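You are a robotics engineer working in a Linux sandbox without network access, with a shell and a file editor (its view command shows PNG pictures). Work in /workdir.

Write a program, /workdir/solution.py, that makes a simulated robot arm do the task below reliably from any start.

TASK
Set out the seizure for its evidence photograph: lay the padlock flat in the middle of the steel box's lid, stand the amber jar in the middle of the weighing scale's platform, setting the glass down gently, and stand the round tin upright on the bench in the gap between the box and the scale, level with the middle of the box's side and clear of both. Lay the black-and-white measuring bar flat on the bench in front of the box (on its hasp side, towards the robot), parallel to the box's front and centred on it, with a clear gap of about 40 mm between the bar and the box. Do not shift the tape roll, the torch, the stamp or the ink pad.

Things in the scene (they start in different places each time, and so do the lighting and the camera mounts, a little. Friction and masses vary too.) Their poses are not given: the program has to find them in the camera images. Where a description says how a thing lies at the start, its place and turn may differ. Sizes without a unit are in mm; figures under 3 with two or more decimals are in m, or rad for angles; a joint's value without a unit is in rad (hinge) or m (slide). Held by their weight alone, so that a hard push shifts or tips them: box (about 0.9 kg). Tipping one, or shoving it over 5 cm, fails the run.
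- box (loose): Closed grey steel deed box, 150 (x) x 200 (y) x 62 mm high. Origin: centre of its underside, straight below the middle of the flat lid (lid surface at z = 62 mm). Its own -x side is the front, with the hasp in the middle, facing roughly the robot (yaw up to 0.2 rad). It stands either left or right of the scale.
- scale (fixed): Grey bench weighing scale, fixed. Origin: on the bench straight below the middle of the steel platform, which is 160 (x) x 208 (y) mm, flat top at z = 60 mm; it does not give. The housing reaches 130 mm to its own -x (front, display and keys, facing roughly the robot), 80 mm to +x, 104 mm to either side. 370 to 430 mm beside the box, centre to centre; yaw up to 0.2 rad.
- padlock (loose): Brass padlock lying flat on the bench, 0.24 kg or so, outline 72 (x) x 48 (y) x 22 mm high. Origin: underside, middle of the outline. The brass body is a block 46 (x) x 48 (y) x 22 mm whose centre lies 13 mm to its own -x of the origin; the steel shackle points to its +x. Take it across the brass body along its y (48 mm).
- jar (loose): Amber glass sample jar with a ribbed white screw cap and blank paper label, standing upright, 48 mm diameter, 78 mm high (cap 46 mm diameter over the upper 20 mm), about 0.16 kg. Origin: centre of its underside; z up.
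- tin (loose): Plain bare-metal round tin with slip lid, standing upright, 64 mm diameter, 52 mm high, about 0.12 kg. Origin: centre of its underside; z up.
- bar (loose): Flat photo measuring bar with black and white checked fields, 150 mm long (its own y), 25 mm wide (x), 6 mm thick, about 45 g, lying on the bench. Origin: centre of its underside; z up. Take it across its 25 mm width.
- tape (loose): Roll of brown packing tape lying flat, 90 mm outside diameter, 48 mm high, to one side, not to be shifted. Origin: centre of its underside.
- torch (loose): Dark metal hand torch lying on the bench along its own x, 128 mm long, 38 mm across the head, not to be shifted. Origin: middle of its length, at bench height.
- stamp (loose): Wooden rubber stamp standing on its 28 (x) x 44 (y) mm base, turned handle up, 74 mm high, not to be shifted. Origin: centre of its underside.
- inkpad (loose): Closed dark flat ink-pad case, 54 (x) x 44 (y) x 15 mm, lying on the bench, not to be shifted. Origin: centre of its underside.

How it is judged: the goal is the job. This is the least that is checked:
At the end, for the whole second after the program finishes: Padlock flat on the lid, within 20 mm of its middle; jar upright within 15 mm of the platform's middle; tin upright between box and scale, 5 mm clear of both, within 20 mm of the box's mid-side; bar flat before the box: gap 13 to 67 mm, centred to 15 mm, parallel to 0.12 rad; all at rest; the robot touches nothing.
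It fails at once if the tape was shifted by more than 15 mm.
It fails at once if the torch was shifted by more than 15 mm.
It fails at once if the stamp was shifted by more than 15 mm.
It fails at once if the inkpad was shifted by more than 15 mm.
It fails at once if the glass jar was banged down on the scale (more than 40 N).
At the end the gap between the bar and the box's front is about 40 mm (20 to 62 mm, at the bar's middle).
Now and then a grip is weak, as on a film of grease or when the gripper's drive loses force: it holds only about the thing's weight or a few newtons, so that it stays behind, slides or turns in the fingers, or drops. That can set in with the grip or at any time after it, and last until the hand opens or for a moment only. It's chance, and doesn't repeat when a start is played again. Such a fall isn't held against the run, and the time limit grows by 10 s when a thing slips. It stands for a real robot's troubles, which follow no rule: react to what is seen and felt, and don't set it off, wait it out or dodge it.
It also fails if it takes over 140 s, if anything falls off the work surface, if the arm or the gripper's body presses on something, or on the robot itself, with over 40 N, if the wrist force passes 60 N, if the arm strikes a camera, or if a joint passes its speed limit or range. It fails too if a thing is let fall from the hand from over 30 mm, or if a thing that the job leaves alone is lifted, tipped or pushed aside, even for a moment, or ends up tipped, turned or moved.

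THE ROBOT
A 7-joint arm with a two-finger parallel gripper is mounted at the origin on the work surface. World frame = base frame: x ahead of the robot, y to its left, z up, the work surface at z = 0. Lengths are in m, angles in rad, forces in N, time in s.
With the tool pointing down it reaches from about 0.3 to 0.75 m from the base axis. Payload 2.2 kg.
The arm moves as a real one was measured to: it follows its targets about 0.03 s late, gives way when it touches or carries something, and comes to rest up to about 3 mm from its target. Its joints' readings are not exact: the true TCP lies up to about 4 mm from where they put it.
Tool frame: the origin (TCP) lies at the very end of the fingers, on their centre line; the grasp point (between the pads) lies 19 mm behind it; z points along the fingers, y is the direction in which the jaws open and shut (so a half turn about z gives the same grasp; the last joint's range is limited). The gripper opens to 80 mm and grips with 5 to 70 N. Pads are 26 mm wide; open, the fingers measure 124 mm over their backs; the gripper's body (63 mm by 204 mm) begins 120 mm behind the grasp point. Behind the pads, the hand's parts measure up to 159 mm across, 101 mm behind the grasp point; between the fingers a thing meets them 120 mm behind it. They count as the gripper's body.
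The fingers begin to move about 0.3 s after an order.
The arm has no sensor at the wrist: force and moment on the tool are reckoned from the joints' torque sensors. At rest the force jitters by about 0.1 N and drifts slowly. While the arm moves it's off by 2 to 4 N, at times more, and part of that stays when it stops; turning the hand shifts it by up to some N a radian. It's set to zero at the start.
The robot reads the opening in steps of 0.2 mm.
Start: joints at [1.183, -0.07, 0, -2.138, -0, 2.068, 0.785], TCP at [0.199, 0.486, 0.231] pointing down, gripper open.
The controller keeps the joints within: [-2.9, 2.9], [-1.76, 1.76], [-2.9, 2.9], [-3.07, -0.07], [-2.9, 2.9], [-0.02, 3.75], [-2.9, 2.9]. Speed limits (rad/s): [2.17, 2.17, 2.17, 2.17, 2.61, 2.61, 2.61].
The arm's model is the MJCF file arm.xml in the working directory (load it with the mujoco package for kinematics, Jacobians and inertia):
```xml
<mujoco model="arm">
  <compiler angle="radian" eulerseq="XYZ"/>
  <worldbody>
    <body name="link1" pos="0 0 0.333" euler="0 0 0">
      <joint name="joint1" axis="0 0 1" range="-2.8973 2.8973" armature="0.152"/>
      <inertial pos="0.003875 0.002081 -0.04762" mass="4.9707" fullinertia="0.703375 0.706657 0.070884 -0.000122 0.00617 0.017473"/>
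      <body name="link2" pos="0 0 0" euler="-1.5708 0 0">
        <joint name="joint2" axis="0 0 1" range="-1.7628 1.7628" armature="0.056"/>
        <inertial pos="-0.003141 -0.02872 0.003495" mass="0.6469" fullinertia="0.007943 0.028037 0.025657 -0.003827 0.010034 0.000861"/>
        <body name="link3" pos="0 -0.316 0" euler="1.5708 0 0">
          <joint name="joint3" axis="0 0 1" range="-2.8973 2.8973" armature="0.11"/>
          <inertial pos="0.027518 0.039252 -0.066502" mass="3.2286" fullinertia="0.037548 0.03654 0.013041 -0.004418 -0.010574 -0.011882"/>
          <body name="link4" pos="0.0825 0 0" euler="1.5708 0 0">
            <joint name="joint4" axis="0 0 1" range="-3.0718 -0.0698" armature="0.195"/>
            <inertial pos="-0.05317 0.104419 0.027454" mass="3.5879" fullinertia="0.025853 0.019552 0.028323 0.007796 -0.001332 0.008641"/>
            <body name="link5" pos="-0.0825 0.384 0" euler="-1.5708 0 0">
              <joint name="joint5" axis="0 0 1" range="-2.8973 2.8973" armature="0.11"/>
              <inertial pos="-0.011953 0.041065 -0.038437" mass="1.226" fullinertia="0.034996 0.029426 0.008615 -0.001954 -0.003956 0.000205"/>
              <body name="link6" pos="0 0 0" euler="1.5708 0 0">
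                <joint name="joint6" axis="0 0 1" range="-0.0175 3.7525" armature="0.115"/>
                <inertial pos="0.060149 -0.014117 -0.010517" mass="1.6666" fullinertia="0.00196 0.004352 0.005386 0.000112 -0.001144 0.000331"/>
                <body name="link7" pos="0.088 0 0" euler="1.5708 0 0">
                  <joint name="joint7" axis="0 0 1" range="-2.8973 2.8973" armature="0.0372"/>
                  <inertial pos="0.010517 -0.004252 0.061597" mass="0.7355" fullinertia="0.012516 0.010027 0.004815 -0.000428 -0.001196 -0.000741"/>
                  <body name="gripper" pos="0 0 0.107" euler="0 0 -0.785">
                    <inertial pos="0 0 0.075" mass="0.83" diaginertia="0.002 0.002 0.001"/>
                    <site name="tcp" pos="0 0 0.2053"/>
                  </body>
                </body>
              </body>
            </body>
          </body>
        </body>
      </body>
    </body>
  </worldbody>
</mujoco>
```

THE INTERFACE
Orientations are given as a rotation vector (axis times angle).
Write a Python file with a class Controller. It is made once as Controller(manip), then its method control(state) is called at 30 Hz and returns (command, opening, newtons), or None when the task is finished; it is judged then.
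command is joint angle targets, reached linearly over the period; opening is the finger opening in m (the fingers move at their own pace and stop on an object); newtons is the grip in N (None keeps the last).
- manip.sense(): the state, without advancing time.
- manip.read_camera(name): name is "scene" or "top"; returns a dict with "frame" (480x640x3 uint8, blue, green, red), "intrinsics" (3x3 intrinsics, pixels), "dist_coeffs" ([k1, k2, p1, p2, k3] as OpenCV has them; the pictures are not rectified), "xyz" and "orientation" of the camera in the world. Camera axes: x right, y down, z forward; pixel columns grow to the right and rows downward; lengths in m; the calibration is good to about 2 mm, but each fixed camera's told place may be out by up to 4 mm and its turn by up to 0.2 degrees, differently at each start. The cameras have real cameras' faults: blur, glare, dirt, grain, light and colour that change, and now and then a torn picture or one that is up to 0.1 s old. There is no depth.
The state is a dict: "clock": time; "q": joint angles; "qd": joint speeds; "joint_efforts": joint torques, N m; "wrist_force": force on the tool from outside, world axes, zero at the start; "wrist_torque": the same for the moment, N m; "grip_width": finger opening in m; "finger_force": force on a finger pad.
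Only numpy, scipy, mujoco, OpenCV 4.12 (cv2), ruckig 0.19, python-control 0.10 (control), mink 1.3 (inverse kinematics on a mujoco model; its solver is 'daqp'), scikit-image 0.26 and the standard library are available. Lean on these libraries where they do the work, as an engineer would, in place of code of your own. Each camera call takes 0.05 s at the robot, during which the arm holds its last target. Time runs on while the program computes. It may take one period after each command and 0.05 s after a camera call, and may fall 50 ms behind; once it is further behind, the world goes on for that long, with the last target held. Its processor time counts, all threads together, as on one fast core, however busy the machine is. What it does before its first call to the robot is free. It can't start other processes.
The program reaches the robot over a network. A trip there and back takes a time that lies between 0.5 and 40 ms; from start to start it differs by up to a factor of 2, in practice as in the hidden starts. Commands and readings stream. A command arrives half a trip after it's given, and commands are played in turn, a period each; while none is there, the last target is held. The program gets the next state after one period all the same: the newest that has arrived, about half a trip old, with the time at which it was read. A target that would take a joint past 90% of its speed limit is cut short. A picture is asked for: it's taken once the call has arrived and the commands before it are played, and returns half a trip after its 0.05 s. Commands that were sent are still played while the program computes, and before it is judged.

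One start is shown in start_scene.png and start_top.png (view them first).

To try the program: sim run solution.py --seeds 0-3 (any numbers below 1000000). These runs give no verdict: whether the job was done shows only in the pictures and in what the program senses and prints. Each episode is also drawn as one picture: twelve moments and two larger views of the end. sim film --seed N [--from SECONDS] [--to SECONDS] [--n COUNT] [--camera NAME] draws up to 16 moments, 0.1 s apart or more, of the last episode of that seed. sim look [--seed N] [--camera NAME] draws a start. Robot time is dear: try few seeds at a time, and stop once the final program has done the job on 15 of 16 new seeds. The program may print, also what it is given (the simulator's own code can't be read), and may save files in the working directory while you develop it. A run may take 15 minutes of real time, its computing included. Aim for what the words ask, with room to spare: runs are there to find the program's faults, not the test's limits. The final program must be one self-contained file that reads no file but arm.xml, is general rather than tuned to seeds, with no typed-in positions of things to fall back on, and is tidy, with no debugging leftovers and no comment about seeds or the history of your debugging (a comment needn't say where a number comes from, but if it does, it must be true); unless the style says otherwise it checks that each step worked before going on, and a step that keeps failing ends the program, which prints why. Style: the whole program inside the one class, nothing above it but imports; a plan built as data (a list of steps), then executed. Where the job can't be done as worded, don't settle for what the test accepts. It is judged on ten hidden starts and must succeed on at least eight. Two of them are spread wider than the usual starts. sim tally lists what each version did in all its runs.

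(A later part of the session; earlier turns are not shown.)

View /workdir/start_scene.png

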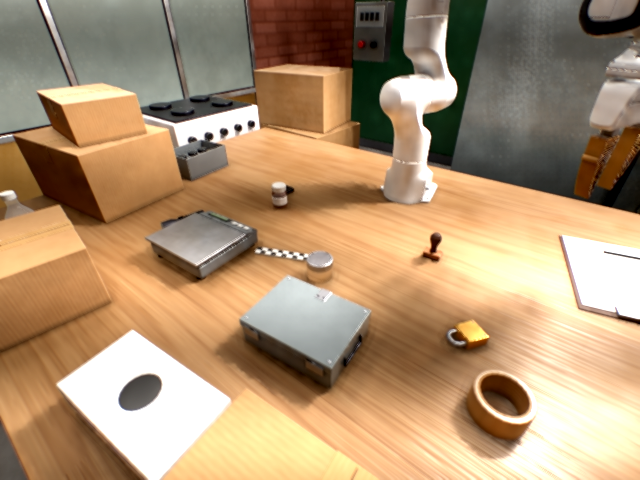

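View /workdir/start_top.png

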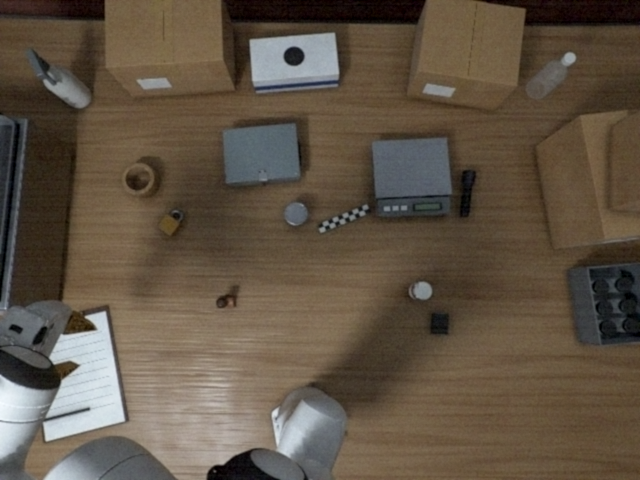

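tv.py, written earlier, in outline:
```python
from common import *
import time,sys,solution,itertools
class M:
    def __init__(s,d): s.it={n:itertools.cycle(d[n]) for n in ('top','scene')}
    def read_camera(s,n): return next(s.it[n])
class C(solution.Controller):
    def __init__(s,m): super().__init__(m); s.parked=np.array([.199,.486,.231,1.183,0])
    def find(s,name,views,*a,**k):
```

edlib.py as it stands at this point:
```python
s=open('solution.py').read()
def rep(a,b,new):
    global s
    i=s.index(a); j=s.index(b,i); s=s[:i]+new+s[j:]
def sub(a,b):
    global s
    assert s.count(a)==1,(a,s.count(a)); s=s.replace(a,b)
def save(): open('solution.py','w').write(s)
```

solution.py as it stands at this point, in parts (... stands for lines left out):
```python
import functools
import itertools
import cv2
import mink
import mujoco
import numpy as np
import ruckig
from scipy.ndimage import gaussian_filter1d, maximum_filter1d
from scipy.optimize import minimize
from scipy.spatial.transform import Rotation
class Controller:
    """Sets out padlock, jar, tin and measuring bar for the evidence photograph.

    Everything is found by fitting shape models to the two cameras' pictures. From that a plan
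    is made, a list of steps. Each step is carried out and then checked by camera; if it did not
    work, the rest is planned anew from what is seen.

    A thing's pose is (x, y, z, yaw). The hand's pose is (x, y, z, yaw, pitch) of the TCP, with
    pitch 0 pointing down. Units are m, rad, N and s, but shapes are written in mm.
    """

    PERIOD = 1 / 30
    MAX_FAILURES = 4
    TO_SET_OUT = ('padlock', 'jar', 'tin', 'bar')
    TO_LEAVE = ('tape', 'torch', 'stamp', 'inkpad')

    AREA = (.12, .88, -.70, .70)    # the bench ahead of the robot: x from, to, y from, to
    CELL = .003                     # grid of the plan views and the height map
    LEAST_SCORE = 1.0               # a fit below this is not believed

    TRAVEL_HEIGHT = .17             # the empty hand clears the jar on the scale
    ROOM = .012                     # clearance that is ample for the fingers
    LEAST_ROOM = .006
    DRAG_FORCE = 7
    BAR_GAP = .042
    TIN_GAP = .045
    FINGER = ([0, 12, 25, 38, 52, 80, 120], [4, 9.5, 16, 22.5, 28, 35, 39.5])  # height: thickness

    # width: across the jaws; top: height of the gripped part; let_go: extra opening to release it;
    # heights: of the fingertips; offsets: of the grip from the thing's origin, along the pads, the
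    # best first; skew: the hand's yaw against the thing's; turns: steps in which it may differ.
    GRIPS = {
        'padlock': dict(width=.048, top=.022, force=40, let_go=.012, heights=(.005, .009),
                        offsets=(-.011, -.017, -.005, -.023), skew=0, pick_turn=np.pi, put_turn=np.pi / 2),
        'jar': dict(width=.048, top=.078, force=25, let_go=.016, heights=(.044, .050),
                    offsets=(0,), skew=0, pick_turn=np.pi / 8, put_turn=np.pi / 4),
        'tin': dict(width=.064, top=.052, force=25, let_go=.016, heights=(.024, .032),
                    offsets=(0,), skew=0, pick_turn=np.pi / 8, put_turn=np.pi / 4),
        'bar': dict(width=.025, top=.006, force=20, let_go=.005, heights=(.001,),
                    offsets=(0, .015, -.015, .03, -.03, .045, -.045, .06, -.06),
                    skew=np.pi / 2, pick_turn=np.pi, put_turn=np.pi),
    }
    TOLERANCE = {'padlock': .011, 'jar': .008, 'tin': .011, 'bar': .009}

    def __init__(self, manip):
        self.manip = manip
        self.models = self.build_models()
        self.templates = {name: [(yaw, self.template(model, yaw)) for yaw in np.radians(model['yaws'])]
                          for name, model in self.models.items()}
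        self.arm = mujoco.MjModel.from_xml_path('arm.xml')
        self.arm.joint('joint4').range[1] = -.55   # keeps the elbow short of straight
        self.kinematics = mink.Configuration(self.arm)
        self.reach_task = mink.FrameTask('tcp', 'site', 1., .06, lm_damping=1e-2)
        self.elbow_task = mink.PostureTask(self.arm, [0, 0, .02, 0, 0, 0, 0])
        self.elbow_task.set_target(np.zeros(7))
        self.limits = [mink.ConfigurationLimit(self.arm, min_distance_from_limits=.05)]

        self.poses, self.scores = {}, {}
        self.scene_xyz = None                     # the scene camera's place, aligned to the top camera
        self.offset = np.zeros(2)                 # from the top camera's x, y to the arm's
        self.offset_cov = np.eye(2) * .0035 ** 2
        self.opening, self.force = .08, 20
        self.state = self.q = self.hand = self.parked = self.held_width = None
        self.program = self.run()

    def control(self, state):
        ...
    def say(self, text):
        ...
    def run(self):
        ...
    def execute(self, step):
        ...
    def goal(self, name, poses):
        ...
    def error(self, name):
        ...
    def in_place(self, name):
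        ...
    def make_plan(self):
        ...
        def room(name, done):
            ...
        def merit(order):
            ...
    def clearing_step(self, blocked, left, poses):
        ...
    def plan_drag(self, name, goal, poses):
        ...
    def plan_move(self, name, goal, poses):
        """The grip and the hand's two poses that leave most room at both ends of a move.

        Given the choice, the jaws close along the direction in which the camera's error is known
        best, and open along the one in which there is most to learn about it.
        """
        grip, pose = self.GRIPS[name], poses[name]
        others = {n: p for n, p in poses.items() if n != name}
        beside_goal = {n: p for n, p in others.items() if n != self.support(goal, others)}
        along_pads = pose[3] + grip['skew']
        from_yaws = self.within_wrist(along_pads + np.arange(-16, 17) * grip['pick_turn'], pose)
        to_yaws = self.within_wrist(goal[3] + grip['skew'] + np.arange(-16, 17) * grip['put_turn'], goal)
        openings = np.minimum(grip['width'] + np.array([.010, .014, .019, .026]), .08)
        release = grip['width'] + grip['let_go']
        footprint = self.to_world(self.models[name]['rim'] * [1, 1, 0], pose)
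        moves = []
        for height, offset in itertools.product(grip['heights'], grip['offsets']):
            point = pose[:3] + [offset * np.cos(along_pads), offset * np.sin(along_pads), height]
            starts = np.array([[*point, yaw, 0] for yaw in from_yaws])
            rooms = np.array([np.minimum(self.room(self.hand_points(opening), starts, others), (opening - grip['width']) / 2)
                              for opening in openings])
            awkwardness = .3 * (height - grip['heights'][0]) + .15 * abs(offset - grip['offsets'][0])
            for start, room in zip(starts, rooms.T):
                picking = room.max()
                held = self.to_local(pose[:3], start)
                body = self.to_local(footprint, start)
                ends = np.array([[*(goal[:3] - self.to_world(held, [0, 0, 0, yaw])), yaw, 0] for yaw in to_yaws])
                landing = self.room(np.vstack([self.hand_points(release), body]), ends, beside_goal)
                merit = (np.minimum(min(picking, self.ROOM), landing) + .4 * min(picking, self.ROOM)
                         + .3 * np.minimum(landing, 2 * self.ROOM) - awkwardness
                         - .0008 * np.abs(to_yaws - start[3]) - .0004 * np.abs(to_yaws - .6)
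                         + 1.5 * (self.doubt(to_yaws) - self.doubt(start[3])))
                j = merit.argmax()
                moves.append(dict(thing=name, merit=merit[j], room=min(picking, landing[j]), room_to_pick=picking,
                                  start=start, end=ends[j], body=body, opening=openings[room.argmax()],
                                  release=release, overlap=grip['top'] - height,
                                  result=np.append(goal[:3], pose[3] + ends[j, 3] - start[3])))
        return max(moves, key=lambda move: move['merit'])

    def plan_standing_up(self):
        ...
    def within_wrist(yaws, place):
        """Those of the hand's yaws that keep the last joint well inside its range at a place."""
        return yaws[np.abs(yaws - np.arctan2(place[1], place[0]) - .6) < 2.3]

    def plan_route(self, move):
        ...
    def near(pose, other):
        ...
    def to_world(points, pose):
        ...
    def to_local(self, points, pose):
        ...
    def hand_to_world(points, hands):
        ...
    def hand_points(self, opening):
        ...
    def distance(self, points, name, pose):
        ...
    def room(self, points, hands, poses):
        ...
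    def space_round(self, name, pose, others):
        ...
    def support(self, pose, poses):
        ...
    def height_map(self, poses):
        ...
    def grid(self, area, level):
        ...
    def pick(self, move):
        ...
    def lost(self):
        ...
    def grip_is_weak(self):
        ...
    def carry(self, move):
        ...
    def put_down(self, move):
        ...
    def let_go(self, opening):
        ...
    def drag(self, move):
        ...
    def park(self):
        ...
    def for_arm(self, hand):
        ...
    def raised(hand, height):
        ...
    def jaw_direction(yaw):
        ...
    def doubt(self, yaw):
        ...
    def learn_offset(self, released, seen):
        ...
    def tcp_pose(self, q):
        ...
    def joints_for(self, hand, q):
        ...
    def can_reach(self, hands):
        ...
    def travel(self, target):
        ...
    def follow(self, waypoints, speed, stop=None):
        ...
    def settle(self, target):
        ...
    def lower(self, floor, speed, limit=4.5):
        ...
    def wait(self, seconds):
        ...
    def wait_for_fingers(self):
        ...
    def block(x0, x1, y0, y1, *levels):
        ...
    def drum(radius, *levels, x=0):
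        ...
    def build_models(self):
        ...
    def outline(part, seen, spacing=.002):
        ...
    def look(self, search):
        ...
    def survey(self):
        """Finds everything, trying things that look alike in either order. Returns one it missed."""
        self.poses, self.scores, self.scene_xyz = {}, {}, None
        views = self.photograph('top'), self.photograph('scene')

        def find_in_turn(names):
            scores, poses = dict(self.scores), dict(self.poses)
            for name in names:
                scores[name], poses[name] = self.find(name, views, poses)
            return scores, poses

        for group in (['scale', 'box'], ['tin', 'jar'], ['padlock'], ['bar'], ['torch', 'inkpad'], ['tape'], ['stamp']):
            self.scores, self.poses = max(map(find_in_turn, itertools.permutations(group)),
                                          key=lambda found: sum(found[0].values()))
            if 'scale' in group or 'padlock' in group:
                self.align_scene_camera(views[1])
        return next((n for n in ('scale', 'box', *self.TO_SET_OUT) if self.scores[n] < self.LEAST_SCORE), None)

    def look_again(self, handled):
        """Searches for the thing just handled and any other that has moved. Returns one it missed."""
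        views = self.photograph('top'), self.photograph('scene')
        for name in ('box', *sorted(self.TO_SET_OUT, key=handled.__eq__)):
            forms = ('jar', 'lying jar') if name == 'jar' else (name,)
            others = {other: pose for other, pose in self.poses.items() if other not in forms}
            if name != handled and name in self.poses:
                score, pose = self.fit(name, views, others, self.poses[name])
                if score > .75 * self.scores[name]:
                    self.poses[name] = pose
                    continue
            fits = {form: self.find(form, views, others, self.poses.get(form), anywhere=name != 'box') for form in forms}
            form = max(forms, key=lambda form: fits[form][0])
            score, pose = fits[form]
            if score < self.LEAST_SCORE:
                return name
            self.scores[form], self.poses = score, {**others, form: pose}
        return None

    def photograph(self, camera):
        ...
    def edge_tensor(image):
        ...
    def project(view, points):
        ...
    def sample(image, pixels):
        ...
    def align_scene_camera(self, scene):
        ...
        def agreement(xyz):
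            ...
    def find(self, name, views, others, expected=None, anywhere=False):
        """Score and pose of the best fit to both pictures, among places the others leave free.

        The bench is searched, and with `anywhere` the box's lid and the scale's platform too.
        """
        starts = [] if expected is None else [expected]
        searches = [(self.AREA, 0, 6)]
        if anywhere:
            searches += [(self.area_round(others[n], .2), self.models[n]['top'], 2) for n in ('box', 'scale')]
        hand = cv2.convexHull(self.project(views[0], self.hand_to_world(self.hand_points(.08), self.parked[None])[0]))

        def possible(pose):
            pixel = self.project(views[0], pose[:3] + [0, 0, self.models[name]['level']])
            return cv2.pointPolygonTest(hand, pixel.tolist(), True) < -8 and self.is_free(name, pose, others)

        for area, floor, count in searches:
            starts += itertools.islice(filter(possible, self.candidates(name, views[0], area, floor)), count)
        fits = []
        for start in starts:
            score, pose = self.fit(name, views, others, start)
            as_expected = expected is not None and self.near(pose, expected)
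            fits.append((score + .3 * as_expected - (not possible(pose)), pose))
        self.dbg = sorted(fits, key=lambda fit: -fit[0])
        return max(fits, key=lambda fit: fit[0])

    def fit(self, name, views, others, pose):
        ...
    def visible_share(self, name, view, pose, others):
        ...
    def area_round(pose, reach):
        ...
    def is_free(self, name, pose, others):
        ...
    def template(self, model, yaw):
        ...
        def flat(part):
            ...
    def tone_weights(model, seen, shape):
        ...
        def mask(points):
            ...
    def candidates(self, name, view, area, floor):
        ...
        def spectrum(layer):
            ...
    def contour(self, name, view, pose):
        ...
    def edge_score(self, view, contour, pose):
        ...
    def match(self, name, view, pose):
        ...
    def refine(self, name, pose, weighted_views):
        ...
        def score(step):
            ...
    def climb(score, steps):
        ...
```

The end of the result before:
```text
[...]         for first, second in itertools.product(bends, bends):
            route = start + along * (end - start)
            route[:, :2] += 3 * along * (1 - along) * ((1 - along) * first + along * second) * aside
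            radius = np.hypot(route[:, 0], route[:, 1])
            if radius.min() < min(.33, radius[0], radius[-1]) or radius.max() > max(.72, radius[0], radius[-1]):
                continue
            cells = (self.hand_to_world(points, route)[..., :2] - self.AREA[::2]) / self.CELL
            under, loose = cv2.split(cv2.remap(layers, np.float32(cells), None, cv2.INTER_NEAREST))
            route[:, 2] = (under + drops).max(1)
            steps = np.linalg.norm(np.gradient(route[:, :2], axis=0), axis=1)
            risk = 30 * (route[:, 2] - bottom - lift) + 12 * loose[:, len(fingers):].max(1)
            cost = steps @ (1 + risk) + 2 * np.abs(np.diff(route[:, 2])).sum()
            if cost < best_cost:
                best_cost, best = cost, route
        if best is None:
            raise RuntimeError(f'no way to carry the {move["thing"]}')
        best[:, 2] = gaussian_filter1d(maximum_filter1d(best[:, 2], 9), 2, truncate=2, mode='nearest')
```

```bash
cd /workdir; cat > td.py <<'E'
from tv import *
mode=sys.argv[1]; r=np.random.default_rng(0); D=load(); O=pickle.load(open('poses.pkl','rb')); lo={}; bad=[]
def deg(f):
    f=f.astype(np.float32)
    if mode=='blur': f=cv2.GaussianBlur(f,(0,0),1.3)
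    if mode=='veil': f=f*.65+90
    if mode=='dark': f=f*.45+r.normal(0,5,f.shape)
    if mode=='bright': f=f*1.45
    return np.uint8(np.clip(f,0,255))
for i,d in enumerate(D):
    c=C(M({n:[dict(s,frame=deg(s['frame'])) for s in d[n]] for n in ('top','scene')})); c.T={}; m=c.survey()
    for n,p in c.poses.items():
        lo[n]=round(min(lo.get(n,9),float(c.scores[n])),2); e=np.linalg.norm((p-O[i][n])[:2])
        if e>(.008 if n in c.TO_LEAVE else .004): bad.append((i,n,round(e*1000),round(float(c.scores[n]),2)))
print(mode,lo,'\n   ',bad)
E
export OMP_NUM_THREADS=1; for m in blur veil dark bright; do python td.py $m & done; wait
```

```text
veil {'scale': 1.23, 'box': 0.88, 'tin': 1.13, 'jar': 1.32, 'padlock': 0.99, 'bar': 1.02, 'torch': 0.65, 'inkpad': 0.66, 'tape': 0.74, 'stamp': 0.59} 
    [(4, 'torch', 43, 0.98), (9, 'inkpad', 835, 0.77), (12, 'torch', 18, 1.01), (19, 'torch', 15, 1.34)]
blur {'scale': 1.58, 'box': 1.19, 'tin': 1.47, 'jar': 1.82, 'padlock': 1.27, 'bar': 1.03, 'torch': 1.08, 'inkpad': 0.9, 'tape': 0.94, 'stamp': 1.01} 
    [(9, 'stamp', 14, 1.44), (16, 'inkpad', 11, 1.11), (19, 'inkpad', 205, 1.27)]
bright {'scale': 1.64, 'box': 1.34, 'tin': 0.77, 'jar': 1.86, 'padlock': 1.2, 'bar': 0.94, 'torch': 1.17, 'inkpad': 1.31, 'tape': 1.29, 'stamp': 1.24} 
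    [(5, 'tin', 618, 0.77), (5, 'bar', 60, 1.19)]
dark {'scale': 1.75, 'box': 1.23, 'tin': 1.69, 'jar': 2.05, 'padlock': 1.43, 'bar': 1.44, 'torch': 1.01, 'inkpad': 0.96, 'tape': 1.08, 'stamp': 0.55} 
    [(10, 'stamp', 457, 0.55), (16, 'inkpad', 10, 1.34), (19, 'torch', 15, 1.88)]
```

```bash
cd /workdir; cat > ed10.py <<'E'
from edlib import *
sub("    LEAST_SCORE = 1.0               # a fit below this is not believed\n",
    "    LEAST_SCORE = .8                # a first fit below this is not believed,\n    LEAST_SHARE = .42               # nor a later one below this share of the first\n")
sub("        self.poses, self.scores = {}, {}\n        self.scene_xyz = None  ","        self.poses, self.scores, self.first_scores = {}, {}, {}\n        self.scene_xyz = None  ")
sub("        return next((n for n in ('scale', 'box'","        self.first_scores = dict(self.scores)\n        return next((n for n in ('scale', 'box'")
sub("            if score < self.LEAST_SCORE:\n","            if score < self.LEAST_SHARE * self.first_scores[name]:\n")
sub("        self.dbg = sorted(fits, key=lambda fit: -fit[0])\n","")
sub("    DRAG_FORCE = 7\n    BAR_GAP = .042\n    TIN_GAP = .045\n",
    "    DRAG_FORCE = 7                  # pressed on a thing to slide it\n    BAR_GAP = .042                  # between bar and box; a finger has to fit in\n    TIN_GAP = .045                  # between tin and box\n")
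sub("    LEAST_ROOM = .006\n","    LEAST_ROOM = .006               # with less, room is made first\n")
sub("    TOLERANCE = {","    # A thing seen further than this from its place is moved again.\n    TOLERANCE = {")
sub("pitch 0 pointing down. Units are m, rad, N and s, but shapes are written in mm.","pitch 0 pointing down. Units are m, rad, N and s, but shapes are written in mm. Methods that\n    take robot time are generators, which yield once in each control period.")
save()
E
python ed10.py; grep -n "dbg\|seed" solution.py; sed -n '335,$p' solution.py
```

```text

    # ------------------------------------------------------------------ geometry

    @staticmethod
    def near(pose, other):
        return np.linalg.norm((pose - other)[:3]) < .02

    @staticmethod
    def to_world(points, pose):
        c, s = np.cos(pose[3]), np.sin(pose[3])
        return points @ np.array([[c, s, 0], [-s, c, 0], [0, 0, 1]]) + pose[:3]

    def to_local(self, points, pose):
        return self.to_world(points - pose[:3], [0, 0, 0, -pose[3]])

    @staticmethod
    def hand_to_world(points, hands):
        turns = Rotation.from_euler('ZY', hands[:, 3:]).as_matrix()
        return points @ turns.transpose(0, 2, 1) + hands[:, None, :3]

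    def hand_points(self, opening):
        """Points on the fingers and the underside of the gripper's body, z up from the TCP."""
        levels = np.array([0, 6, 14, 22, 30, 38, 46, 54, 62, 74, 90, 120])
        backs = opening * 500 + np.interp(levels, *self.FINGER)
        fingers = [(x, side * y, z) for y, z in zip(backs, levels) for x in (-13, 0, 13) for side in (-1, 1)]
        body = [(x, y, 139) for x in (-32, 32) for y in (-102, -51, 0, 51, 102)]
        return np.array(fingers + body) / 1000

    def distance(self, points, name, pose):
        """Distance of each point from a thing, negative inside it."""
        local = self.to_local(points, pose)
        gaps = []
        for x, half_x, half_y, radius, top in np.array(self.models[name]['solids']) / 1000:
            dx, dy = np.abs(local[..., 0] - x) - half_x, np.abs(local[..., 1]) - half_y
            side = np.hypot(np.maximum(dx, 0), np.maximum(dy, 0)) + np.minimum(np.maximum(dx, dy), 0) - radius
            above = local[..., 2] - top
            gaps.append(np.where(above > 0, np.hypot(np.maximum(side, 0), above), side))
        return np.min(gaps, axis=0)

    def room(self, points, hands, poses):
        """For each of the hand's poses, the least distance of its points from the things."""
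        world = self.hand_to_world(points, hands)
        centre = hands[:, :2].mean(0)
        near = [self.distance(world, name, pose).min(1) for name, pose in poses.items()
                if np.linalg.norm(pose[:2] - centre) < .2 + self.models[name]['size']]
        return np.min(near + [np.full(len(hands), .1)], axis=0)

    def space_round(self, name, pose, others):
        rim = self.to_world(self.models[name]['rim'] * [1, 1, 0], pose)
        return min((self.distance(rim, other, p * [1, 1, 0, 1]).min() for other, p in others.items()), default=np.inf)

    def support(self, pose, poses):
        """The box or the scale, if a place lies over one of them."""
        for name in ('box', 'scale'):
            if name in poses and self.distance(pose[:3] * [1, 1, 0], name, poses[name]) < 0:
                return name
        return None

    def height_map(self, poses):
        """Two layers: the height of what stands on the bench, and where loose things are."""
        layers = np.zeros((*self.grid(self.AREA, 0).shape[:2], 2), np.float32)
        for name, pose in sorted(poses.items(), key=lambda item: item[1][2] + self.models[item[0]]['top']):
            values = pose[2] + self.models[name]['top'], float(name not in ('box', 'scale'))
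            margin = self.ROOM * (2 if name in self.TO_LEAVE else 1)
            cells = (self.to_world(self.models[name]['rim'], pose)[:, :2] - self.AREA[::2]) / self.CELL
            hull = cv2.convexHull(np.int32(np.round(cells)))
            cv2.fillConvexPoly(layers, hull, values)
            cv2.polylines(layers, [hull], True, values, 2 * round(margin / self.CELL))
        return layers

    def grid(self, area, level):
        x, y = np.meshgrid(np.arange(area[0], area[1], self.CELL), np.arange(area[2], area[3], self.CELL))
        return np.dstack([x, y, np.full_like(x, level)])

    # ------------------------------------------------------------------ handling

    def pick(self, move):
        name, grip = move['thing'], self.GRIPS[move['thing']]
        start = self.for_arm(move['start'])
        self.opening, self.force = move['opening'], grip['force']
        yield from self.travel(self.raised(start, move['overlap'] + .012))
        yield from self.settle(start)
        if name == 'bar':
            # The bar is as thin as the arm is inexact, so the fingertips feel for the surface.
            yield from self.lower(start[2] - .008, .02)
        else:
            yield from self.lower(start[2], .035)
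        if self.hand[2] > start[2] + .005:
            jaws = self.jaw_direction(start[3])
            self.offset_cov += np.outer(jaws, jaws) * .004 ** 2
            return 'the fingers came down on something'
        if name == 'bar':
            yield from self.follow([self.raised(self.hand, .0012)], .05)
        self.opening = 0
        yield from self.wait_for_fingers()
        width = self.state['grip_width']
        if not -.010 < width - grip['width'] < .003:   # the pads give
            return f'the fingers closed to {width * 1000:.0f} mm'
        self.held_width = width
        return None

    def lost(self):
        return self.held_width is not None and self.state['grip_width'] < self.held_width - .007

    def grip_is_weak(self):
        return self.state['finger_force'] < .7 * self.force

    def carry(self, move):
        """Lifts the thing and takes it over its goal, or down to the bench if the grip turns weak."""
        name = move['thing']
        route = np.array([self.for_arm(pose) for pose in move['route']])
        yield from self.follow(route[:1], .15, stop=self.lost)
        yield from self.wait(.2)
        yield from self.follow(route[1:], .2, stop=lambda: self.lost() or self.grip_is_weak())
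        if self.grip_is_weak() and not self.lost() and name in self.poses:
            turn = self.hand[3] - move['start'][3]
            held = self.to_local(self.poses[name][:3], move['start'])
            below = np.array([*self.to_world(held, self.hand)[:2], 0, self.poses[name][3] + turn])
            if self.space_round(name, below, {n: p for n, p in self.poses.items() if n != name}) > 3 * self.ROOM:
                yield from self.lower(-held[2], .04)
                return 'the grip was weak'
        passed = np.linalg.norm(route - self.hand, axis=1).argmin()
        yield from self.follow(route[passed:], .2, stop=self.lost)
        if not self.lost():
            return None
        yield from self.wait_for_fingers()
        if self.state['grip_width'] > .005:   # it still hangs by some other part
            self.held_width = self.state['grip_width']
            yield from self.lower(.005, .03)
        return 'it slipped'

    def put_down(self, move):
        """Lowers the thing until it rests and lets go, noting the hand's pose at that moment."""
        end, speed = self.for_arm(move['end']), .016 if move['thing'] == 'jar' else .02
        above = self.raised(end, min(move['overlap'] + .008, self.hand[2] - end[2]))
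        yield from self.follow([above], .15, stop=self.lost)
        yield from self.settle(end)
        yield from self.lower(end[2] - .007, speed)
        if self.hand[2] > end[2] + .005:
            # It has slid or turned in the fingers: a light grip lets the surface put it straight.
            self.force = 6
            yield from self.wait(.4)
            yield from self.lower(end[2], speed, limit=11)
        if self.lost():
            return 'it slipped'
        move['released'] = self.tcp_pose(self.state['q'])
        yield from self.let_go(move['release'])
        return None

    def let_go(self, opening):
        self.opening, self.held_width = min(opening, .08), None
        yield from self.wait_for_fingers()

    def drag(self, move):
        """Slides a flat thing that the open fingers cannot get round, by pressing on its top."""
        start, end = self.for_arm(move['start']), self.for_arm(move['end'])
        self.opening = .001
        yield from self.travel(self.raised(start, .018))
        yield from self.settle(start)
        unloaded = self.state['wrist_force'][2]
        yield from self.lower(start[2] - .008, .02)
        if abs(self.hand[2] - start[2]) > .007:
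            return 'the fingertips did not land on it'
        line = np.linspace(self.hand[:2], self.hand[:2] + (end - start)[:2], round(np.linalg.norm(end - start) / .001))
        for place in [line[0]] * 12 + list(line):
            if np.linalg.norm(self.state['wrist_force']) > 30:
                return 'it does not slide'
            excess = self.state['wrist_force'][2] - unloaded - self.DRAG_FORCE
            self.hand = np.array([*place, self.hand[2] + np.clip(2e-5 * excess, -.0002, .0002), *self.hand[3:]])
            self.q = self.joints_for(self.hand, self.q)
            yield
        yield from self.wait(.2)
        return None

    def park(self):
        """Lets go, rises and goes back to the start pose, out of the top camera's way."""
        if self.opening == 0:
            yield from self.let_go(self.state['grip_width'] + .014)
        yield from self.follow([self.raised(self.hand, .03)], .1)
        yield from self.travel(self.parked)
        yield from self.wait(.2)

    def for_arm(self, hand):
        return hand + [*self.offset, 0, 0, 0]

    @staticmethod
    def raised(hand, height):
        return hand + [0, 0, height, 0, 0]

    @staticmethod
    def jaw_direction(yaw):
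        return np.stack([-np.sin(yaw), np.cos(yaw)], axis=-1)

    def doubt(self, yaw):
        """Standard deviation of the camera's remaining error along the jaws."""
        jaws = self.jaw_direction(yaw)
        return np.sqrt((jaws @ self.offset_cov * jaws).sum(-1))

    def learn_offset(self, released, seen):
        """The jaws centre what they hold: where it is then seen tells the camera's error."""
        jaws = self.jaw_direction(released[3])
        surprise = jaws @ (released[:2] - seen[:2] - self.offset)
        variance = self.doubt(released[3]) ** 2 + .002 ** 2
        if surprise ** 2 < 9 * variance:
            gain = self.offset_cov @ jaws / variance
            self.offset = self.offset + gain * surprise
            self.offset_cov = self.offset_cov - np.outer(gain, gain) * variance + np.eye(2) * .001 ** 2

    # ------------------------------------------------------------------ motion

    def tcp_pose(self, q):
        self.kinematics.update(q)
        tcp = self.kinematics.get_transform_frame_to_world('tcp', 'site')
        yaw, pitch, _ = Rotation.from_matrix(tcp.rotation().as_matrix()).as_euler('ZYX')
        return np.array([*tcp.translation(), yaw, pitch])

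    def joints_for(self, hand, q):
        turn = mink.SO3.from_rpy_radians(np.pi, hand[4], hand[3])
        self.reach_task.set_target(mink.SE3.from_rotation_and_translation(turn, hand[:3]))
        self.kinematics.update(q)
        for _ in range(30):
            step = mink.solve_ik(self.kinematics, [self.reach_task, self.elbow_task], 1., 'daqp', 1e-6,
                                 limits=self.limits)
            self.kinematics.integrate_inplace(step, 1.)
            if np.abs(step).max() < .004:
                break
        error = self.reach_task.compute_error(self.kinematics)
        if np.linalg.norm(error[:3]) > .003 or np.linalg.norm(error[3:]) > .12:   # at full stretch the hand leans a little
            raise RuntimeError(f'{np.round(hand[:3], 3)} is out of reach')
        return self.kinematics.q

    def can_reach(self, hands):
        q = self.q
        try:
            for hand in hands:
                q = self.joints_for(hand, q)
        except RuntimeError:
            return False
        return True

    def travel(self, target):
        """Takes the empty hand up, round the base and down to a pose."""
        ends = np.array([self.hand, target])
        ends[:, 2] = np.maximum(ends[:, 2], self.TRAVEL_HEIGHT)
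        arc = np.linspace(*ends, 16)
        radius = np.linspace(*np.hypot(ends[:, 0], ends[:, 1]), 16)
        bearing = np.linspace(*np.arctan2(ends[:, 1], ends[:, 0]), 16)
        arc[:, 0], arc[:, 1] = radius * np.cos(bearing), radius * np.sin(bearing)
        for leg, speed in ((arc[:1], .35), (arc[1:], .7), ([target], .3)):
            yield from self.follow(leg, speed)

    def follow(self, waypoints, speed, stop=None):
        """Moves through the waypoints from rest to rest; brakes on the way if stop() says so."""
        hands = [self.hand]
        for waypoint in waypoints:
            span = np.abs((waypoint - hands[-1]) * [1, 1, 1, .15, .15]).max()
            hands += list(np.linspace(hands[-1], waypoint, int(np.ceil(span / .02)) + 1)[1:])
        hands = np.array(hands)
        joints = np.array(list(itertools.accumulate(hands[1:], lambda q, hand: self.joints_for(hand, q), initial=self.q)))
        # Progress is counted in seconds at full pace, set by the TCP's speed or the fastest joint.
        paces = np.maximum(np.linalg.norm(np.diff(hands[:, :3], axis=0), axis=1) / speed,
                           np.abs(np.diff(joints, axis=0)).max(1, initial=0) / 1.4)
        marks = np.append(0, np.cumsum(paces))
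        timer, order, now = ruckig.Ruckig(1, self.PERIOD), ruckig.InputParameter(1), ruckig.OutputParameter(1)
        order.target_position = [marks[-1]]
        order.max_velocity, order.max_acceleration, order.max_jerk = [1], [min(1.6 / speed, 4)], [30]
        status = ruckig.Result.Working if marks[-1] > 1e-4 else ruckig.Result.Finished
        while status == ruckig.Result.Working:
            if stop and stop():
                order.control_interface = ruckig.ControlInterface.Velocity
            status = timer.update(order, now)
            now.pass_to_input(order)
            self.hand, self.q = (np.array([np.interp(now.new_position[0], marks, column) for column in table.T])
                                 for table in (hands, joints))
            yield

    def settle(self, target):
        """Takes up the sideways error with which the arm comes to rest."""
        yield from self.wait(.2)
        error = target[:2] - self.tcp_pose(self.state['q'])[:2]
        if np.linalg.norm(error) > .0008:
            yield from self.follow([self.hand + [*np.clip(error, -.004, .004), 0, 0, 0]], .05)

    def lower(self, floor, speed, limit=4.5):
        """Sinks until the hand is pushed back, reaches the floor or loses what it holds."""
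        readings = [self.state['wrist_force'][2]]
        while self.hand[2] > floor + 1e-6 and not self.lost():
            self.hand = self.raised(self.hand, -min(speed * self.PERIOD, self.hand[2] - floor))
            self.q = self.joints_for(self.hand, self.q)
            yield
            readings.append(self.state['wrist_force'][2])
            if readings[-1] - np.median(readings[-60:]) > limit:
                self.hand[2] = self.tcp_pose(self.state['q'])[2]
                self.q = self.joints_for(self.hand, self.q)
                yield from self.wait(.1)
                return

    def wait(self, seconds):
        for _ in range(round(seconds / self.PERIOD)):
            yield
< truncated lines 301-396 >
... along the edge of a convex part, given where its corners are seen."""
        corners = part[cv2.convexHull(np.float32(seen), returnPoints=False)[:, 0]]
        sides = np.roll(corners, -1, 0) - corners
        lengths = np.linalg.norm(sides, axis=1)
        ends = np.cumsum(lengths)
        run = np.arange(spacing / 2, ends[-1], spacing)
        i = np.searchsorted(ends, run)
        directions = sides[i] / lengths[i, None]
        return corners[i] + directions * (run - ends[i] + lengths[i])[:, None], directions

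    # ------------------------------------------------------------------ seeing

    def look(self, search):
        """Repeats a search of fresh pictures until there is nothing that it cannot make out."""
        for _ in range(3):
            missing = search()
            if missing is None:
                return
            yield from self.wait(.7)
        raise RuntimeError(f'the {missing} is not to be seen within reach')

    def survey(self):
        """Finds everything, trying things that look alike in either order. Returns one it missed."""
        self.poses, self.scores, self.scene_xyz = {}, {}, None
        views = self.photograph('top'), self.photograph('scene')

        def find_in_turn(names):
            scores, poses = dict(self.scores), dict(self.poses)
            for name in names:
                scores[name], poses[name] = self.find(name, views, poses)
            return scores, poses

        for group in (['scale', 'box'], ['tin', 'jar'], ['padlock'], ['bar'], ['torch', 'inkpad'], ['tape'], ['stamp']):
            self.scores, self.poses = max(map(find_in_turn, itertools.permutations(group)),
                                          key=lambda found: sum(found[0].values()))
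            if 'scale' in group or 'padlock' in group:
                self.align_scene_camera(views[1])
        self.first_scores = dict(self.scores)
        return next((n for n in ('scale', 'box', *self.TO_SET_OUT) if self.scores[n] < self.LEAST_SCORE), None)

    def look_again(self, handled):
        """Searches for the thing just handled and any other that has moved. Returns one it missed."""
        views = self.photograph('top'), self.photograph('scene')
        for name in ('box', *sorted(self.TO_SET_OUT, key=handled.__eq__)):
            forms = ('jar', 'lying jar') if name == 'jar' else (name,)
            others = {other: pose for other, pose in self.poses.items() if other not in forms}
            if name != handled and name in self.poses:
                score, pose = self.fit(name, views, others, self.poses[name])
                if score > .75 * self.scores[name]:
                    self.poses[name] = pose
                    continue
            fits = {form: self.find(form, views, others, self.poses.get(form), anywhere=name != 'box') for form in forms}
            form = max(forms, key=lambda form: fits[form][0])
            score, pose = fits[form]
            if score < self.LEAST_SHARE * self.first_scores[name]:
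                return name
            self.scores[form], self.poses = score, {**others, form: pose}
        return None

    def photograph(self, camera):
        """Several pictures merged into one without tears and with less grain, and its features."""
        shots = [self.manip.read_camera(camera) for _ in range(5)]
        frames = np.array([shot['frame'] for shot in shots])
        image = (frames.sum(0, dtype=np.float32) - frames.max(0) - frames.min(0)) / (len(shots) - 2)
        to_tones = np.float32([[1 / 3, 1 / 3, 1 / 3], [1.2, 0, -1.2], [-.9, 3, -2.1]])
        brightness = cv2.GaussianBlur(image.mean(2) + 20, (0, 0), 6)
        view = dict(shots[0], axes=Rotation.from_rotvec(shots[0]['orientation']).as_matrix(), image=image,
                    colour=cv2.transform(np.log(image + 12), to_tones),
                    edges=self.edge_tensor(image / brightness[..., None]))
        if camera == 'scene' and self.scene_xyz is not None:
            view['xyz'] = self.scene_xyz
        bench = self.sample(view['colour'], self.project(view, self.grid(self.AREA, 0)[::6, ::6]))
        view['tones'] = np.tanh((view['colour'] - np.median(bench, (0, 1))) / np.float32([.6, .5, .4]))
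        return view

    @staticmethod
    def edge_tensor(image):
        gx, gy = cv2.Sobel(image, -1, 1, 0, scale=1 / 8), cv2.Sobel(image, -1, 0, 1, scale=1 / 8)
        return cv2.merge([cv2.transform(g, np.ones((1, 3))) for g in (gx * gx, gx * gy, gy * gy)])

    @staticmethod
    def project(view, points):
        rays = (points - view['xyz']) @ view['axes']
        flat = rays[..., :2] / rays[..., 2:]
        r2 = flat[..., :1] ** 2 + flat[..., 1:] ** 2
        k1, k2, _, _, k3 = view['dist_coeffs']
        matrix = view['intrinsics']
        return np.float32(flat * (1 + r2 * (k1 + r2 * (k2 + r2 * k3))) * matrix.diagonal()[:2] + matrix[:2, 2])

    @staticmethod
    def sample(image, pixels):
        return cv2.remap(image, pixels, None, cv2.INTER_LINEAR, borderMode=cv2.BORDER_REPLICATE)

    def align_scene_camera(self, scene):
        """Shifts the scene camera until it agrees with the top camera on the things found so far."""
        fits = [(self.contour(name, scene, pose), pose) for name, pose in self.poses.items()]

        def agreement(xyz):
            return sum(self.edge_score(dict(scene, xyz=xyz), *fit) for fit in fits)

        span = np.linspace(-.012, .012, 7)
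        rough = max((scene['xyz'] + [x, y, 0] for x in span for y in span), key=agreement)
        self.scene_xyz = scene['xyz'] = rough + self.climb(lambda step: agreement(rough + step), np.full(3, .003))

    def find(self, name, views, others, expected=None, anywhere=False):
        """Score and pose of the best fit to both pictures, among places the others leave free.

        The bench is searched, and with `anywhere` the box's lid and the scale's platform too.
        """
        starts = [] if expected is None else [expected]
        searches = [(self.AREA, 0, 6)]
        if anywhere:
            searches += [(self.area_round(others[n], .2), self.models[n]['top'], 2) for n in ('box', 'scale')]
        hand = cv2.convexHull(self.project(views[0], self.hand_to_world(self.hand_points(.08), self.parked[None])[0]))

        def possible(pose):
            pixel = self.project(views[0], pose[:3] + [0, 0, self.models[name]['level']])
            return cv2.pointPolygonTest(hand, pixel.tolist(), True) < -8 and self.is_free(name, pose, others)

        for area, floor, count in searches:
            starts += itertools.islice(filter(possible, self.candidates(name, views[0], area, floor)), count)
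        fits = []
        for start in starts:
            score, pose = self.fit(name, views, others, start)
            as_expected = expected is not None and self.near(pose, expected)
            fits.append((score + .3 * as_expected - (not possible(pose)), pose))
        return max(fits, key=lambda fit: fit[0])

    def fit(self, name, views, others, pose):
        """Score and exact pose of a thing near a rough pose. The scene camera counts as far as it sees it."""
        top, scene = views
        visible = self.visible_share(name, scene, pose, others)
        aligned = self.scene_xyz is not None
        pose = self.refine(name, pose, [(top, 1), (scene, .5 * visible * aligned)])
        return (2 - visible) * self.match(name, top, pose) + visible * self.match(name, scene, pose), pose

    def visible_share(self, name, view, pose, others):
        """How much of a thing the others leave in a camera's sight."""
        points = self.to_world(self.models[name]['rim'][::3] * [1, 1, .7], pose)
        towards = view['xyz'] - points
        rays = points + np.arange(.01, .25, .015)[:, None, None] * towards / np.linalg.norm(towards, axis=1)[:, None]
        hidden = np.zeros(len(points), bool)
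        for other, other_pose in others.items():
            hidden |= (self.distance(rays, other, other_pose) < 0).any(0)
        return 1 - hidden.mean()

    @staticmethod
    def area_round(pose, reach):
        return pose[0] - reach, pose[0] + reach, pose[1] - reach, pose[1] + reach

    def is_free(self, name, pose, others):
        """Whether a thing could rest at a pose. The bar is flat enough to reach under the scale."""
        support = self.support(pose, others)
        beside = {n: p for n, p in others.items() if n != support}
        solid = {n: p for n, p in beside.items() if (name, n) != ('bar', 'scale')}
        return ((support is not None) == (pose[2] > 0)
                and all(self.distance(pose[:3], n, p) > 0 for n, p in beside.items())
                and self.space_round(name, pose, solid) > -.008)

    def template(self, model, yaw):
        """A thing's edge directions (two layers) and tones (three) in a plan view."""
        def flat(part):
            return self.to_world(part, [0, 0, 0, yaw])[:, :2] / self.CELL

        whole = np.vstack([flat(part) for part in model['faces'] + [tone[0] for tone in model['tones']]])
        half = np.ceil(np.abs(whole).max(0)).astype(int) + 5
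        layers = np.zeros((5, *(2 * half[::-1] + 1)), np.float32)
        for face in model['faces']:
            points, directions = self.outline(face, flat(face))
            cols, rows = np.round(flat(points) + half).astype(int).T
            doubled = 2 * (np.arctan2(directions[:, 1], directions[:, 0]) + yaw) + np.pi
            np.add.at(layers[0], (rows, cols), np.cos(doubled))
            np.add.at(layers[1], (rows, cols), np.sin(doubled))
        layers[:2] /= np.hypot(*layers[:2]).sum()
        layers[2:] = self.tone_weights(model, lambda part: flat(part) + half, layers.shape[1:])
        return layers

    @staticmethod
    def tone_weights(model, seen, shape):
        """Weights for each colour channel that compare a thing's parts with a ring round it."""
        def mask(points):
            corners = cv2.convexHull(np.int32(np.round(points * 16)))
            return cv2.fillConvexPoly(np.zeros(shape, np.uint8), corners, 255, cv2.LINE_AA, 4) / np.float32(255)

        whole = mask(seen(np.vstack(model['faces'] + [tone[0] for tone in model['tones']])))
        ring = cv2.dilate(whole, np.ones((9, 9))) - cv2.dilate(whole, np.ones((3, 3)))
        weights, uncovered = np.zeros((3, *shape), np.float32), np.ones(shape, np.float32)
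        for part, tone in model['tones']:
            inside = mask(seen(part)) * uncovered
            uncovered -= inside
            contrast = (inside - ring * inside.sum() / ring.sum()) / (inside.sum() + 3)
            weights += np.multiply.outer(tone, contrast)
        return weights

    def candidates(self, name, view, area, floor):
        """Rough poses, best first, from correlating the templates with a plan view of the area."""
        points = self.grid(area, floor + self.models[name]['level'])
        pixels = self.project(view, points)
        xx, xy, yy = cv2.split(self.edge_tensor(self.sample(view['colour'], pixels)))
        strength = xx + yy + .06 ** 2
        maps = [(xx - yy) / strength, 2 * xy / strength, *cv2.split(self.sample(view['tones'], pixels))]
        size = [cv2.getOptimalDFTSize(n + 8) for n in xx.shape]

        def spectrum(layer):
            padded = np.zeros(size, np.float32)
            padded[:layer.shape[0], :layer.shape[1]] = layer
            return cv2.dft(padded, nonzeroRows=layer.shape[0])

        spectra = [spectrum(layer) for layer in maps]
        best, yaws = np.full(xx.shape, -1, np.float32), np.zeros(xx.shape)
        for yaw, layers in self.templates[name]:
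            product = sum(cv2.mulSpectrums(a, spectrum(b), 0, conjB=True) for a, b in zip(spectra, layers) if b.any())
            rows, cols = np.subtract(xx.shape, layers.shape[1:]) + 1
            score = cv2.idft(product, flags=cv2.DFT_SCALE | cv2.DFT_REAL_OUTPUT)[:rows, :cols]
            row, col = np.array(layers.shape[1:]) // 2
            window = np.s_[row:row + rows, col:col + cols]
            yaws[window][score > best[window]] = yaw
            np.maximum(best[window], score, out=best[window])
        peaks = np.argwhere((best == cv2.dilate(best, np.ones((9, 9)))) & (best > 0))
        for row, col in peaks[np.argsort(-best[tuple(peaks.T)])]:
            yield np.array([*points[row, col, :2], floor, yaws[row, col]])

    def contour(self, name, view, pose):
        """Pairs of close points along the edges that a camera sees, in the thing's own frame."""
        model = self.models[name]
        pieces = [self.outline(part, self.project(view, self.to_world(part, pose)))
                  for part in model['faces'] + model['bodies']]
        points, directions = map(np.vstack, zip(*pieces))
        return np.stack([points, points + .001 * directions])

    def edge_score(self, view, contour, pose):
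        """How strongly the picture's edges run along a contour, up to 1."""
        pixels, ahead = self.project(view, self.to_world(contour, pose))
        tx, ty = (ahead - pixels).T
        xx, xy, yy = self.sample(view['edges'], pixels[None])[0].T
        across = (xx * ty * ty - 2 * xy * tx * ty + yy * tx * tx) / (tx * tx + ty * ty + 1e-12)
        strength = np.sqrt(xx + yy) + 1e-6
        return float(np.mean((2 * across - xx - yy) / (strength * (strength + .25))))

    def match(self, name, view, pose):
        """How well a pose explains a picture's edges and colours."""
        model = self.models[name]
        parts = np.vstack(model['faces'] + [tone[0] for tone in model['tones']])
        pixels = self.project(view, self.to_world(parts, pose))
        low, high = np.floor(pixels.min(0)) - 6, np.ceil(pixels.max(0)) + 6
        tones = self.sample(view['tones'], np.float32(np.dstack(np.meshgrid(*map(np.arange, low, high)))))
        weights = self.tone_weights(model, lambda part: self.project(view, self.to_world(part, pose)) - low,
                                    tones.shape[:2])
        return 2 * self.edge_score(view, self.contour(name, view, pose), pose) + np.einsum('cij,ijc', weights, tones) / 2

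    def refine(self, name, pose, weighted_views):
        """Moves a rough pose to where its contour lies best on the pictures' edges."""
        terms = [(weight, view, self.contour(name, view, pose)) for view, weight in weighted_views if weight]
        free = np.eye(4)[[0, 1, 3] if len(self.models[name]['yaws']) > 1 else [0, 1]]

        def score(step):
            return sum(weight * self.edge_score(view, contour, pose + step @ free) for weight, view, contour in terms)

        return pose + self.climb(score, free @ [.002, .002, 0, .002 / self.models[name]['size']]) @ free

    @staticmethod
    def climb(score, steps):
        """The small change that maximises a score, sought in steps of about the given sizes."""
        simplex = np.vstack([np.zeros(len(steps)), np.eye(len(steps))])
        options = dict(initial_simplex=simplex, xatol=.05, fatol=1, maxfev=90)
        return steps * minimize(lambda u: -score(u * steps), simplex[0], method='Nelder-Mead', options=options).x
```

```bash
cd /workdir; python - <<'E'
from edlib import *
sub(".as_matrix(), image=image,\n",".as_matrix(),\n")
sub("merged into one without tears and with less grain, and its features.","merged into one, to suppress tears and grain, and its features.")
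sub("np.abs(to_yaws - .6)","np.abs(to_yaws - self.EASY_YAW)")
sub("place[0]) - .6) < 2.3","place[0]) - self.EASY_YAW) < 2.3")
sub("    ROOM = .012 ","    EASY_YAW = .6                   # straight ahead, this leaves the last joint near mid-range\n    ROOM = .012 ")
sub("    def space_round(self, name, pose, others):\n",'    def space_round(self, name, pose, others):\n        """The least gap, seen from above, between a thing at a pose and the others."""\n')
sub("    def pick(self, move):\n",'    def pick(self, move):\n        """Comes down round the thing and grips it. Returns what went wrong, if anything."""\n')
save()
E
md5sum solution.py; sim run solution.py --seeds 100-103
```

```text
c3b40f1a93cc4b6abeab756bf4bb9bcc  solution.py
seed 100: stopped at 0.51 s: the program stopped with an error, or used up its computing time (0.51 s)
  peaks (forces smoothed over 0.04 s; joint_speed as a share of its limit): {'wrist_N': 0.02, 'joint_speed': 0.0}
  printed:
    Traceback (most recent call last):
      File "/workdir/solution.py", line 86, in control
        next(self.program)
        ~~~~^^^^^^^^^^^^^^
      File "/workdir/solution.py", line 104, in run
        while plan := self.make_plan():
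                      ~~~~~~~~~~~~~~^^
      File "/workdir/solution.py", line 184, in make_plan
        order = max(itertools.permutations(left), key=merit)
      File "/workdir/solution.py", line 181, in merit
        rooms = np.array([room(name, frozenset(order[:i])) for i, name in enumerate(order)])
                          ~~~~^^^^^^^^^^^^^^^^^^^^^^^^^^^^
      File "/workdir/solution.py", line 177, in room
        return self.plan_move(name, self.goal(name, poses), poses)['room']
               ~~~~~~~~~~~~~~^^^^^^^^^^^^^^^^^^^^^^^^^^^^^^^^^^^^^
      File "/workdir/solution.py", line 241, in plan_move
        from_yaws = self.within_wrist(along_pads + np.arange(-16, 17) * grip['pick_turn'], pose)
      File "/workdir/solution.py", line 301, in within_wrist
        return yaws[np.abs(yaws - np.arctan2(place[1], place[0]) - self.EASY_YAW) < 2.3]
                                                                   ^^^^
    NameError: name 'self' is not defined
seed 101: stopped at 0.51 s: the program stopped with an error, or used up its computing time (0.51 s)
  peaks (forces smoothed over 0.04 s; joint_speed as a share of its limit): {'wrist_N': 0.02, 'joint_speed': 0.0}
  printed:
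    Traceback (most recent call last):
      File "/workdir/solution.py", line 86, in control
        next(self.program)
        ~~~~^^^^^^^^^^^^^^
      File "/workdir/solution.py", line 104, in run
        while plan := self.make_plan():
                      ~~~~~~~~~~~~~~^^
      File "/workdir/solution.py", line 184, in make_plan
        order = max(itertools.permutations(left), key=merit)
      File "/workdir/solution.py", line 181, in merit
        rooms = np.array([room(name, frozenset(order[:i])) for i, name in enumerate(order)])
                          ~~~~^^^^^^^^^^^^^^^^^^^^^^^^^^^^
      File "/workdir/solution.py", line 177, in room
        return self.plan_move(name, self.goal(name, poses), poses)['room']
               ~~~~~~~~~~~~~~^^^^^^^^^^^^^^^^^^^^^^^^^^^^^^^^^^^^^
      File "/workdir/solution.py", line 241, in plan_move
        from_yaws = self.within_wrist(along_pads + np.arange(-16, 17) * grip['pick_turn'], pose)
      File "/workdir/solution.py", line 301, in within_wrist
        return yaws[np.abs(yaws - np.arctan2(place[1], place[0]) - self.EASY_YAW) < 2.3]
                                                                   ^^^^
    NameError: name 'self' is not defined
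seed 102: stopped at 0.52 s: the program stopped with an error, or used up its computing time (0.52 s)
  peaks (forces smoothed over 0.04 s; joint_speed as a share of its limit): {'wrist_N': 0.02, 'joint_speed': 0.0}
  printed:
    Traceback (most recent call last):
      File "/workdir/solution.py", line 86, in control
        next(self.program)
        ~~~~^^^^^^^^^^^^^^
      File "/workdir/solution.py", line 104, in run
        while plan := self.make_plan():
                      ~~~~~~~~~~~~~~^^
      File "/workdir/solution.py", line 184, in make_plan
        order = max(itertools.permutations(left), key=merit)
      File "/workdir/solution.py", line 181, in merit
        rooms = np.array([room(name, frozenset(order[:i])) for i, name in enumerate(order)])
                          ~~~~^^^^^^^^^^^^^^^^^^^^^^^^^^^^
      File "/workdir/solution.py", line 177, in room
        return self.plan_move(name, self.goal(name, poses), poses)['room']
               ~~~~~~~~~~~~~~^^^^^^^^^^^^^^^^^^^^^^^^^^^^^^^^^^^^^
      File "/workdir/solution.py", line 241, in plan_move
        from_yaws = self.within_wrist(along_pads + np.arange(-16, 17) * grip['pick_turn'], pose)
      File "/workdir/solution.py", line 301, in within_wrist
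        return yaws[np.abs(yaws - np.arctan2(place[1], place[0]) - self.EASY_YAW) < 2.3]
                                                                   ^^^^
    NameError: name 'self' is not defined
seed 103: stopped at 0.52 s: the program stopped with an error, or used up its computing time (0.52 s)
  peaks (forces smoothed over 0.04 s; joint_speed as a share of its limit): {'wrist_N': 0.02, 'joint_speed': 0.0}
  printed:
    Traceback (most recent call last):
      File "/workdir/solution.py", line 86, in control
        next(self.program)
        ~~~~^^^^^^^^^^^^^^
      File "/workdir/solution.py", line 104, in run
        while plan := self.make_plan():
                      ~~~~~~~~~~~~~~^^
      File "/workdir/solution.py", line 184, in make_plan
        order = max(itertools.permutations(left), key=merit)
      File "/workdir/solution.py", line 181, in merit
        rooms = np.array([room(name, frozenset(order[:i])) for i, name in enumerate(order)])
                          ~~~~^^^^^^^^^^^^^^^^^^^^^^^^^^^^
      File "/workdir/solution.py", line 177, in room
        return self.plan_move(name, self.goal(name, poses), poses)['room']
               ~~~~~~~~~~~~~~^^^^^^^^^^^^^^^^^^^^^^^^^^^^^^^^^^^^^
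      File "/workdir/solution.py", line 241, in plan_move
        from_yaws = self.within_wrist(along_pads + np.arange(-16, 17) * grip['pick_turn'], pose)
      File "/workdir/solution.py", line 301, in within_wrist
        return yaws[np.abs(yaws - np.arctan2(place[1], place[0]) - self.EASY_YAW) < 2.3]
                                                                   ^^^^
    NameError: name 'self' is not defined
4 run
```

```bash
cd /workdir; python - <<'E'
from edlib import *
sub("    @staticmethod\n    def within_wrist(yaws, place):","    def within_wrist(self, yaws, place):")
save()
E
export OMP_NUM_THREADS=1; python ts.py 300 310 && python ts.py 0 6 lying && python - <<'E' && md5sum solution.py && sim run solution.py --seeds 104-107
import pickle,glob,itertools,numpy as np,solution
L,S,K=pickle.load(open('logs/1799219730570967925.pkl','rb'))
class M:
    k=0
    def read_camera(s,n): return S[2*s.k+(n=='scene')][1]
m=M(); c=solution.Controller(m); c.parked=np.array([.199,.486,.231,1.183,0]); assert c.survey() is None
for m.k,h in enumerate(['jar','jar','padlock','jar','tin','bar'],1):
    assert c.look_again(h) is None; print(h,list(c.poses)[-1],end='; ')
print(c.make_plan())
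E
```

```text
Counter({'set out': 40, 'high tin': 1})
4 room -0.008 0.2s 0.5363984674329527
Counter({np.True_: 5, np.False_: 1})
jar lying jar; jar jar; padlock padlock; jar jar; tin tin; bar bar; []
03aa6465a308d333eca3b1e2ebeabef3  solution.py
seed 104: ran (64.97 s, 3.78 s of it while the program computed)
  peaks (forces smoothed over 0.04 s; joint_speed as a share of its limit): {'wrist_N': 7.2, 'joint_speed': 0.65}
  printed:
       0.0 s  plan: set out jar, set out padlock, set out tin, set out bar
      18.9 s  set out jar: done
      34.0 s  set out padlock: done
      47.0 s  set out tin: done
      62.9 s  set out bar: done
      62.9 s  everything is set out; seen off its place by: padlock 5 mm, jar 7 mm, tin 1 mm, bar 5 mm
seed 105: ran (75.92 s, 4.99 s of it while the program computed)
  peaks (forces smoothed over 0.04 s; joint_speed as a share of its limit): {'wrist_N': 6.43, 'joint_speed': 0.66}
  printed:
       0.0 s  plan: set out jar, drag clear padlock, set out padlock, set out tin, set out bar
      19.4 s  set out jar: done
      29.2 s  drag clear padlock: done
      44.3 s  set out padlock: done
      61.0 s  set out tin: done
      73.6 s  set out bar: done
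      73.6 s  everything is set out; seen off its place by: padlock 5 mm, jar 2 mm, tin 2 mm, bar 0 mm
seed 106: ran (67.46 s, 4.26 s of it while the program computed)
  peaks (forces smoothed over 0.04 s; joint_speed as a share of its limit): {'wrist_N': 4.72, 'joint_speed': 0.67}
  printed:
       0.0 s  plan: set out padlock, set out jar, set out tin, set out bar
      16.6 s  set out padlock: done
      32.8 s  set out jar: done
      48.2 s  set out tin: done
      65.3 s  set out bar: done
      65.3 s  everything is set out; seen off its place by: padlock 4 mm, jar 5 mm, tin 4 mm, bar 2 mm
seed 107: ran (65.43 s, 3.66 s of it while the program computed)
  peaks (forces smoothed over 0.04 s; joint_speed as a share of its limit): {'wrist_N': 5.03, 'joint_speed': 0.67}
  printed:
       0.0 s  plan: set out padlock, set out jar, set out tin, set out bar
      16.9 s  set out padlock: done
      34.1 s  set out jar: done
      49.2 s  set out tin: done
      63.2 s  set out bar: done
      63.2 s  everything is set out; seen off its place by: padlock 9 mm, jar 4 mm, tin 4 mm, bar 2 mm
seed 104 drawn, picture: /workdir/pics/film_52_104.png
seed 105 drawn, picture: /workdir/pics/film_52_105.png
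seed 106 drawn, picture: /workdir/pics/film_52_106.png
seed 107 drawn, picture: /workdir/pics/film_52_107.png
4 run
```

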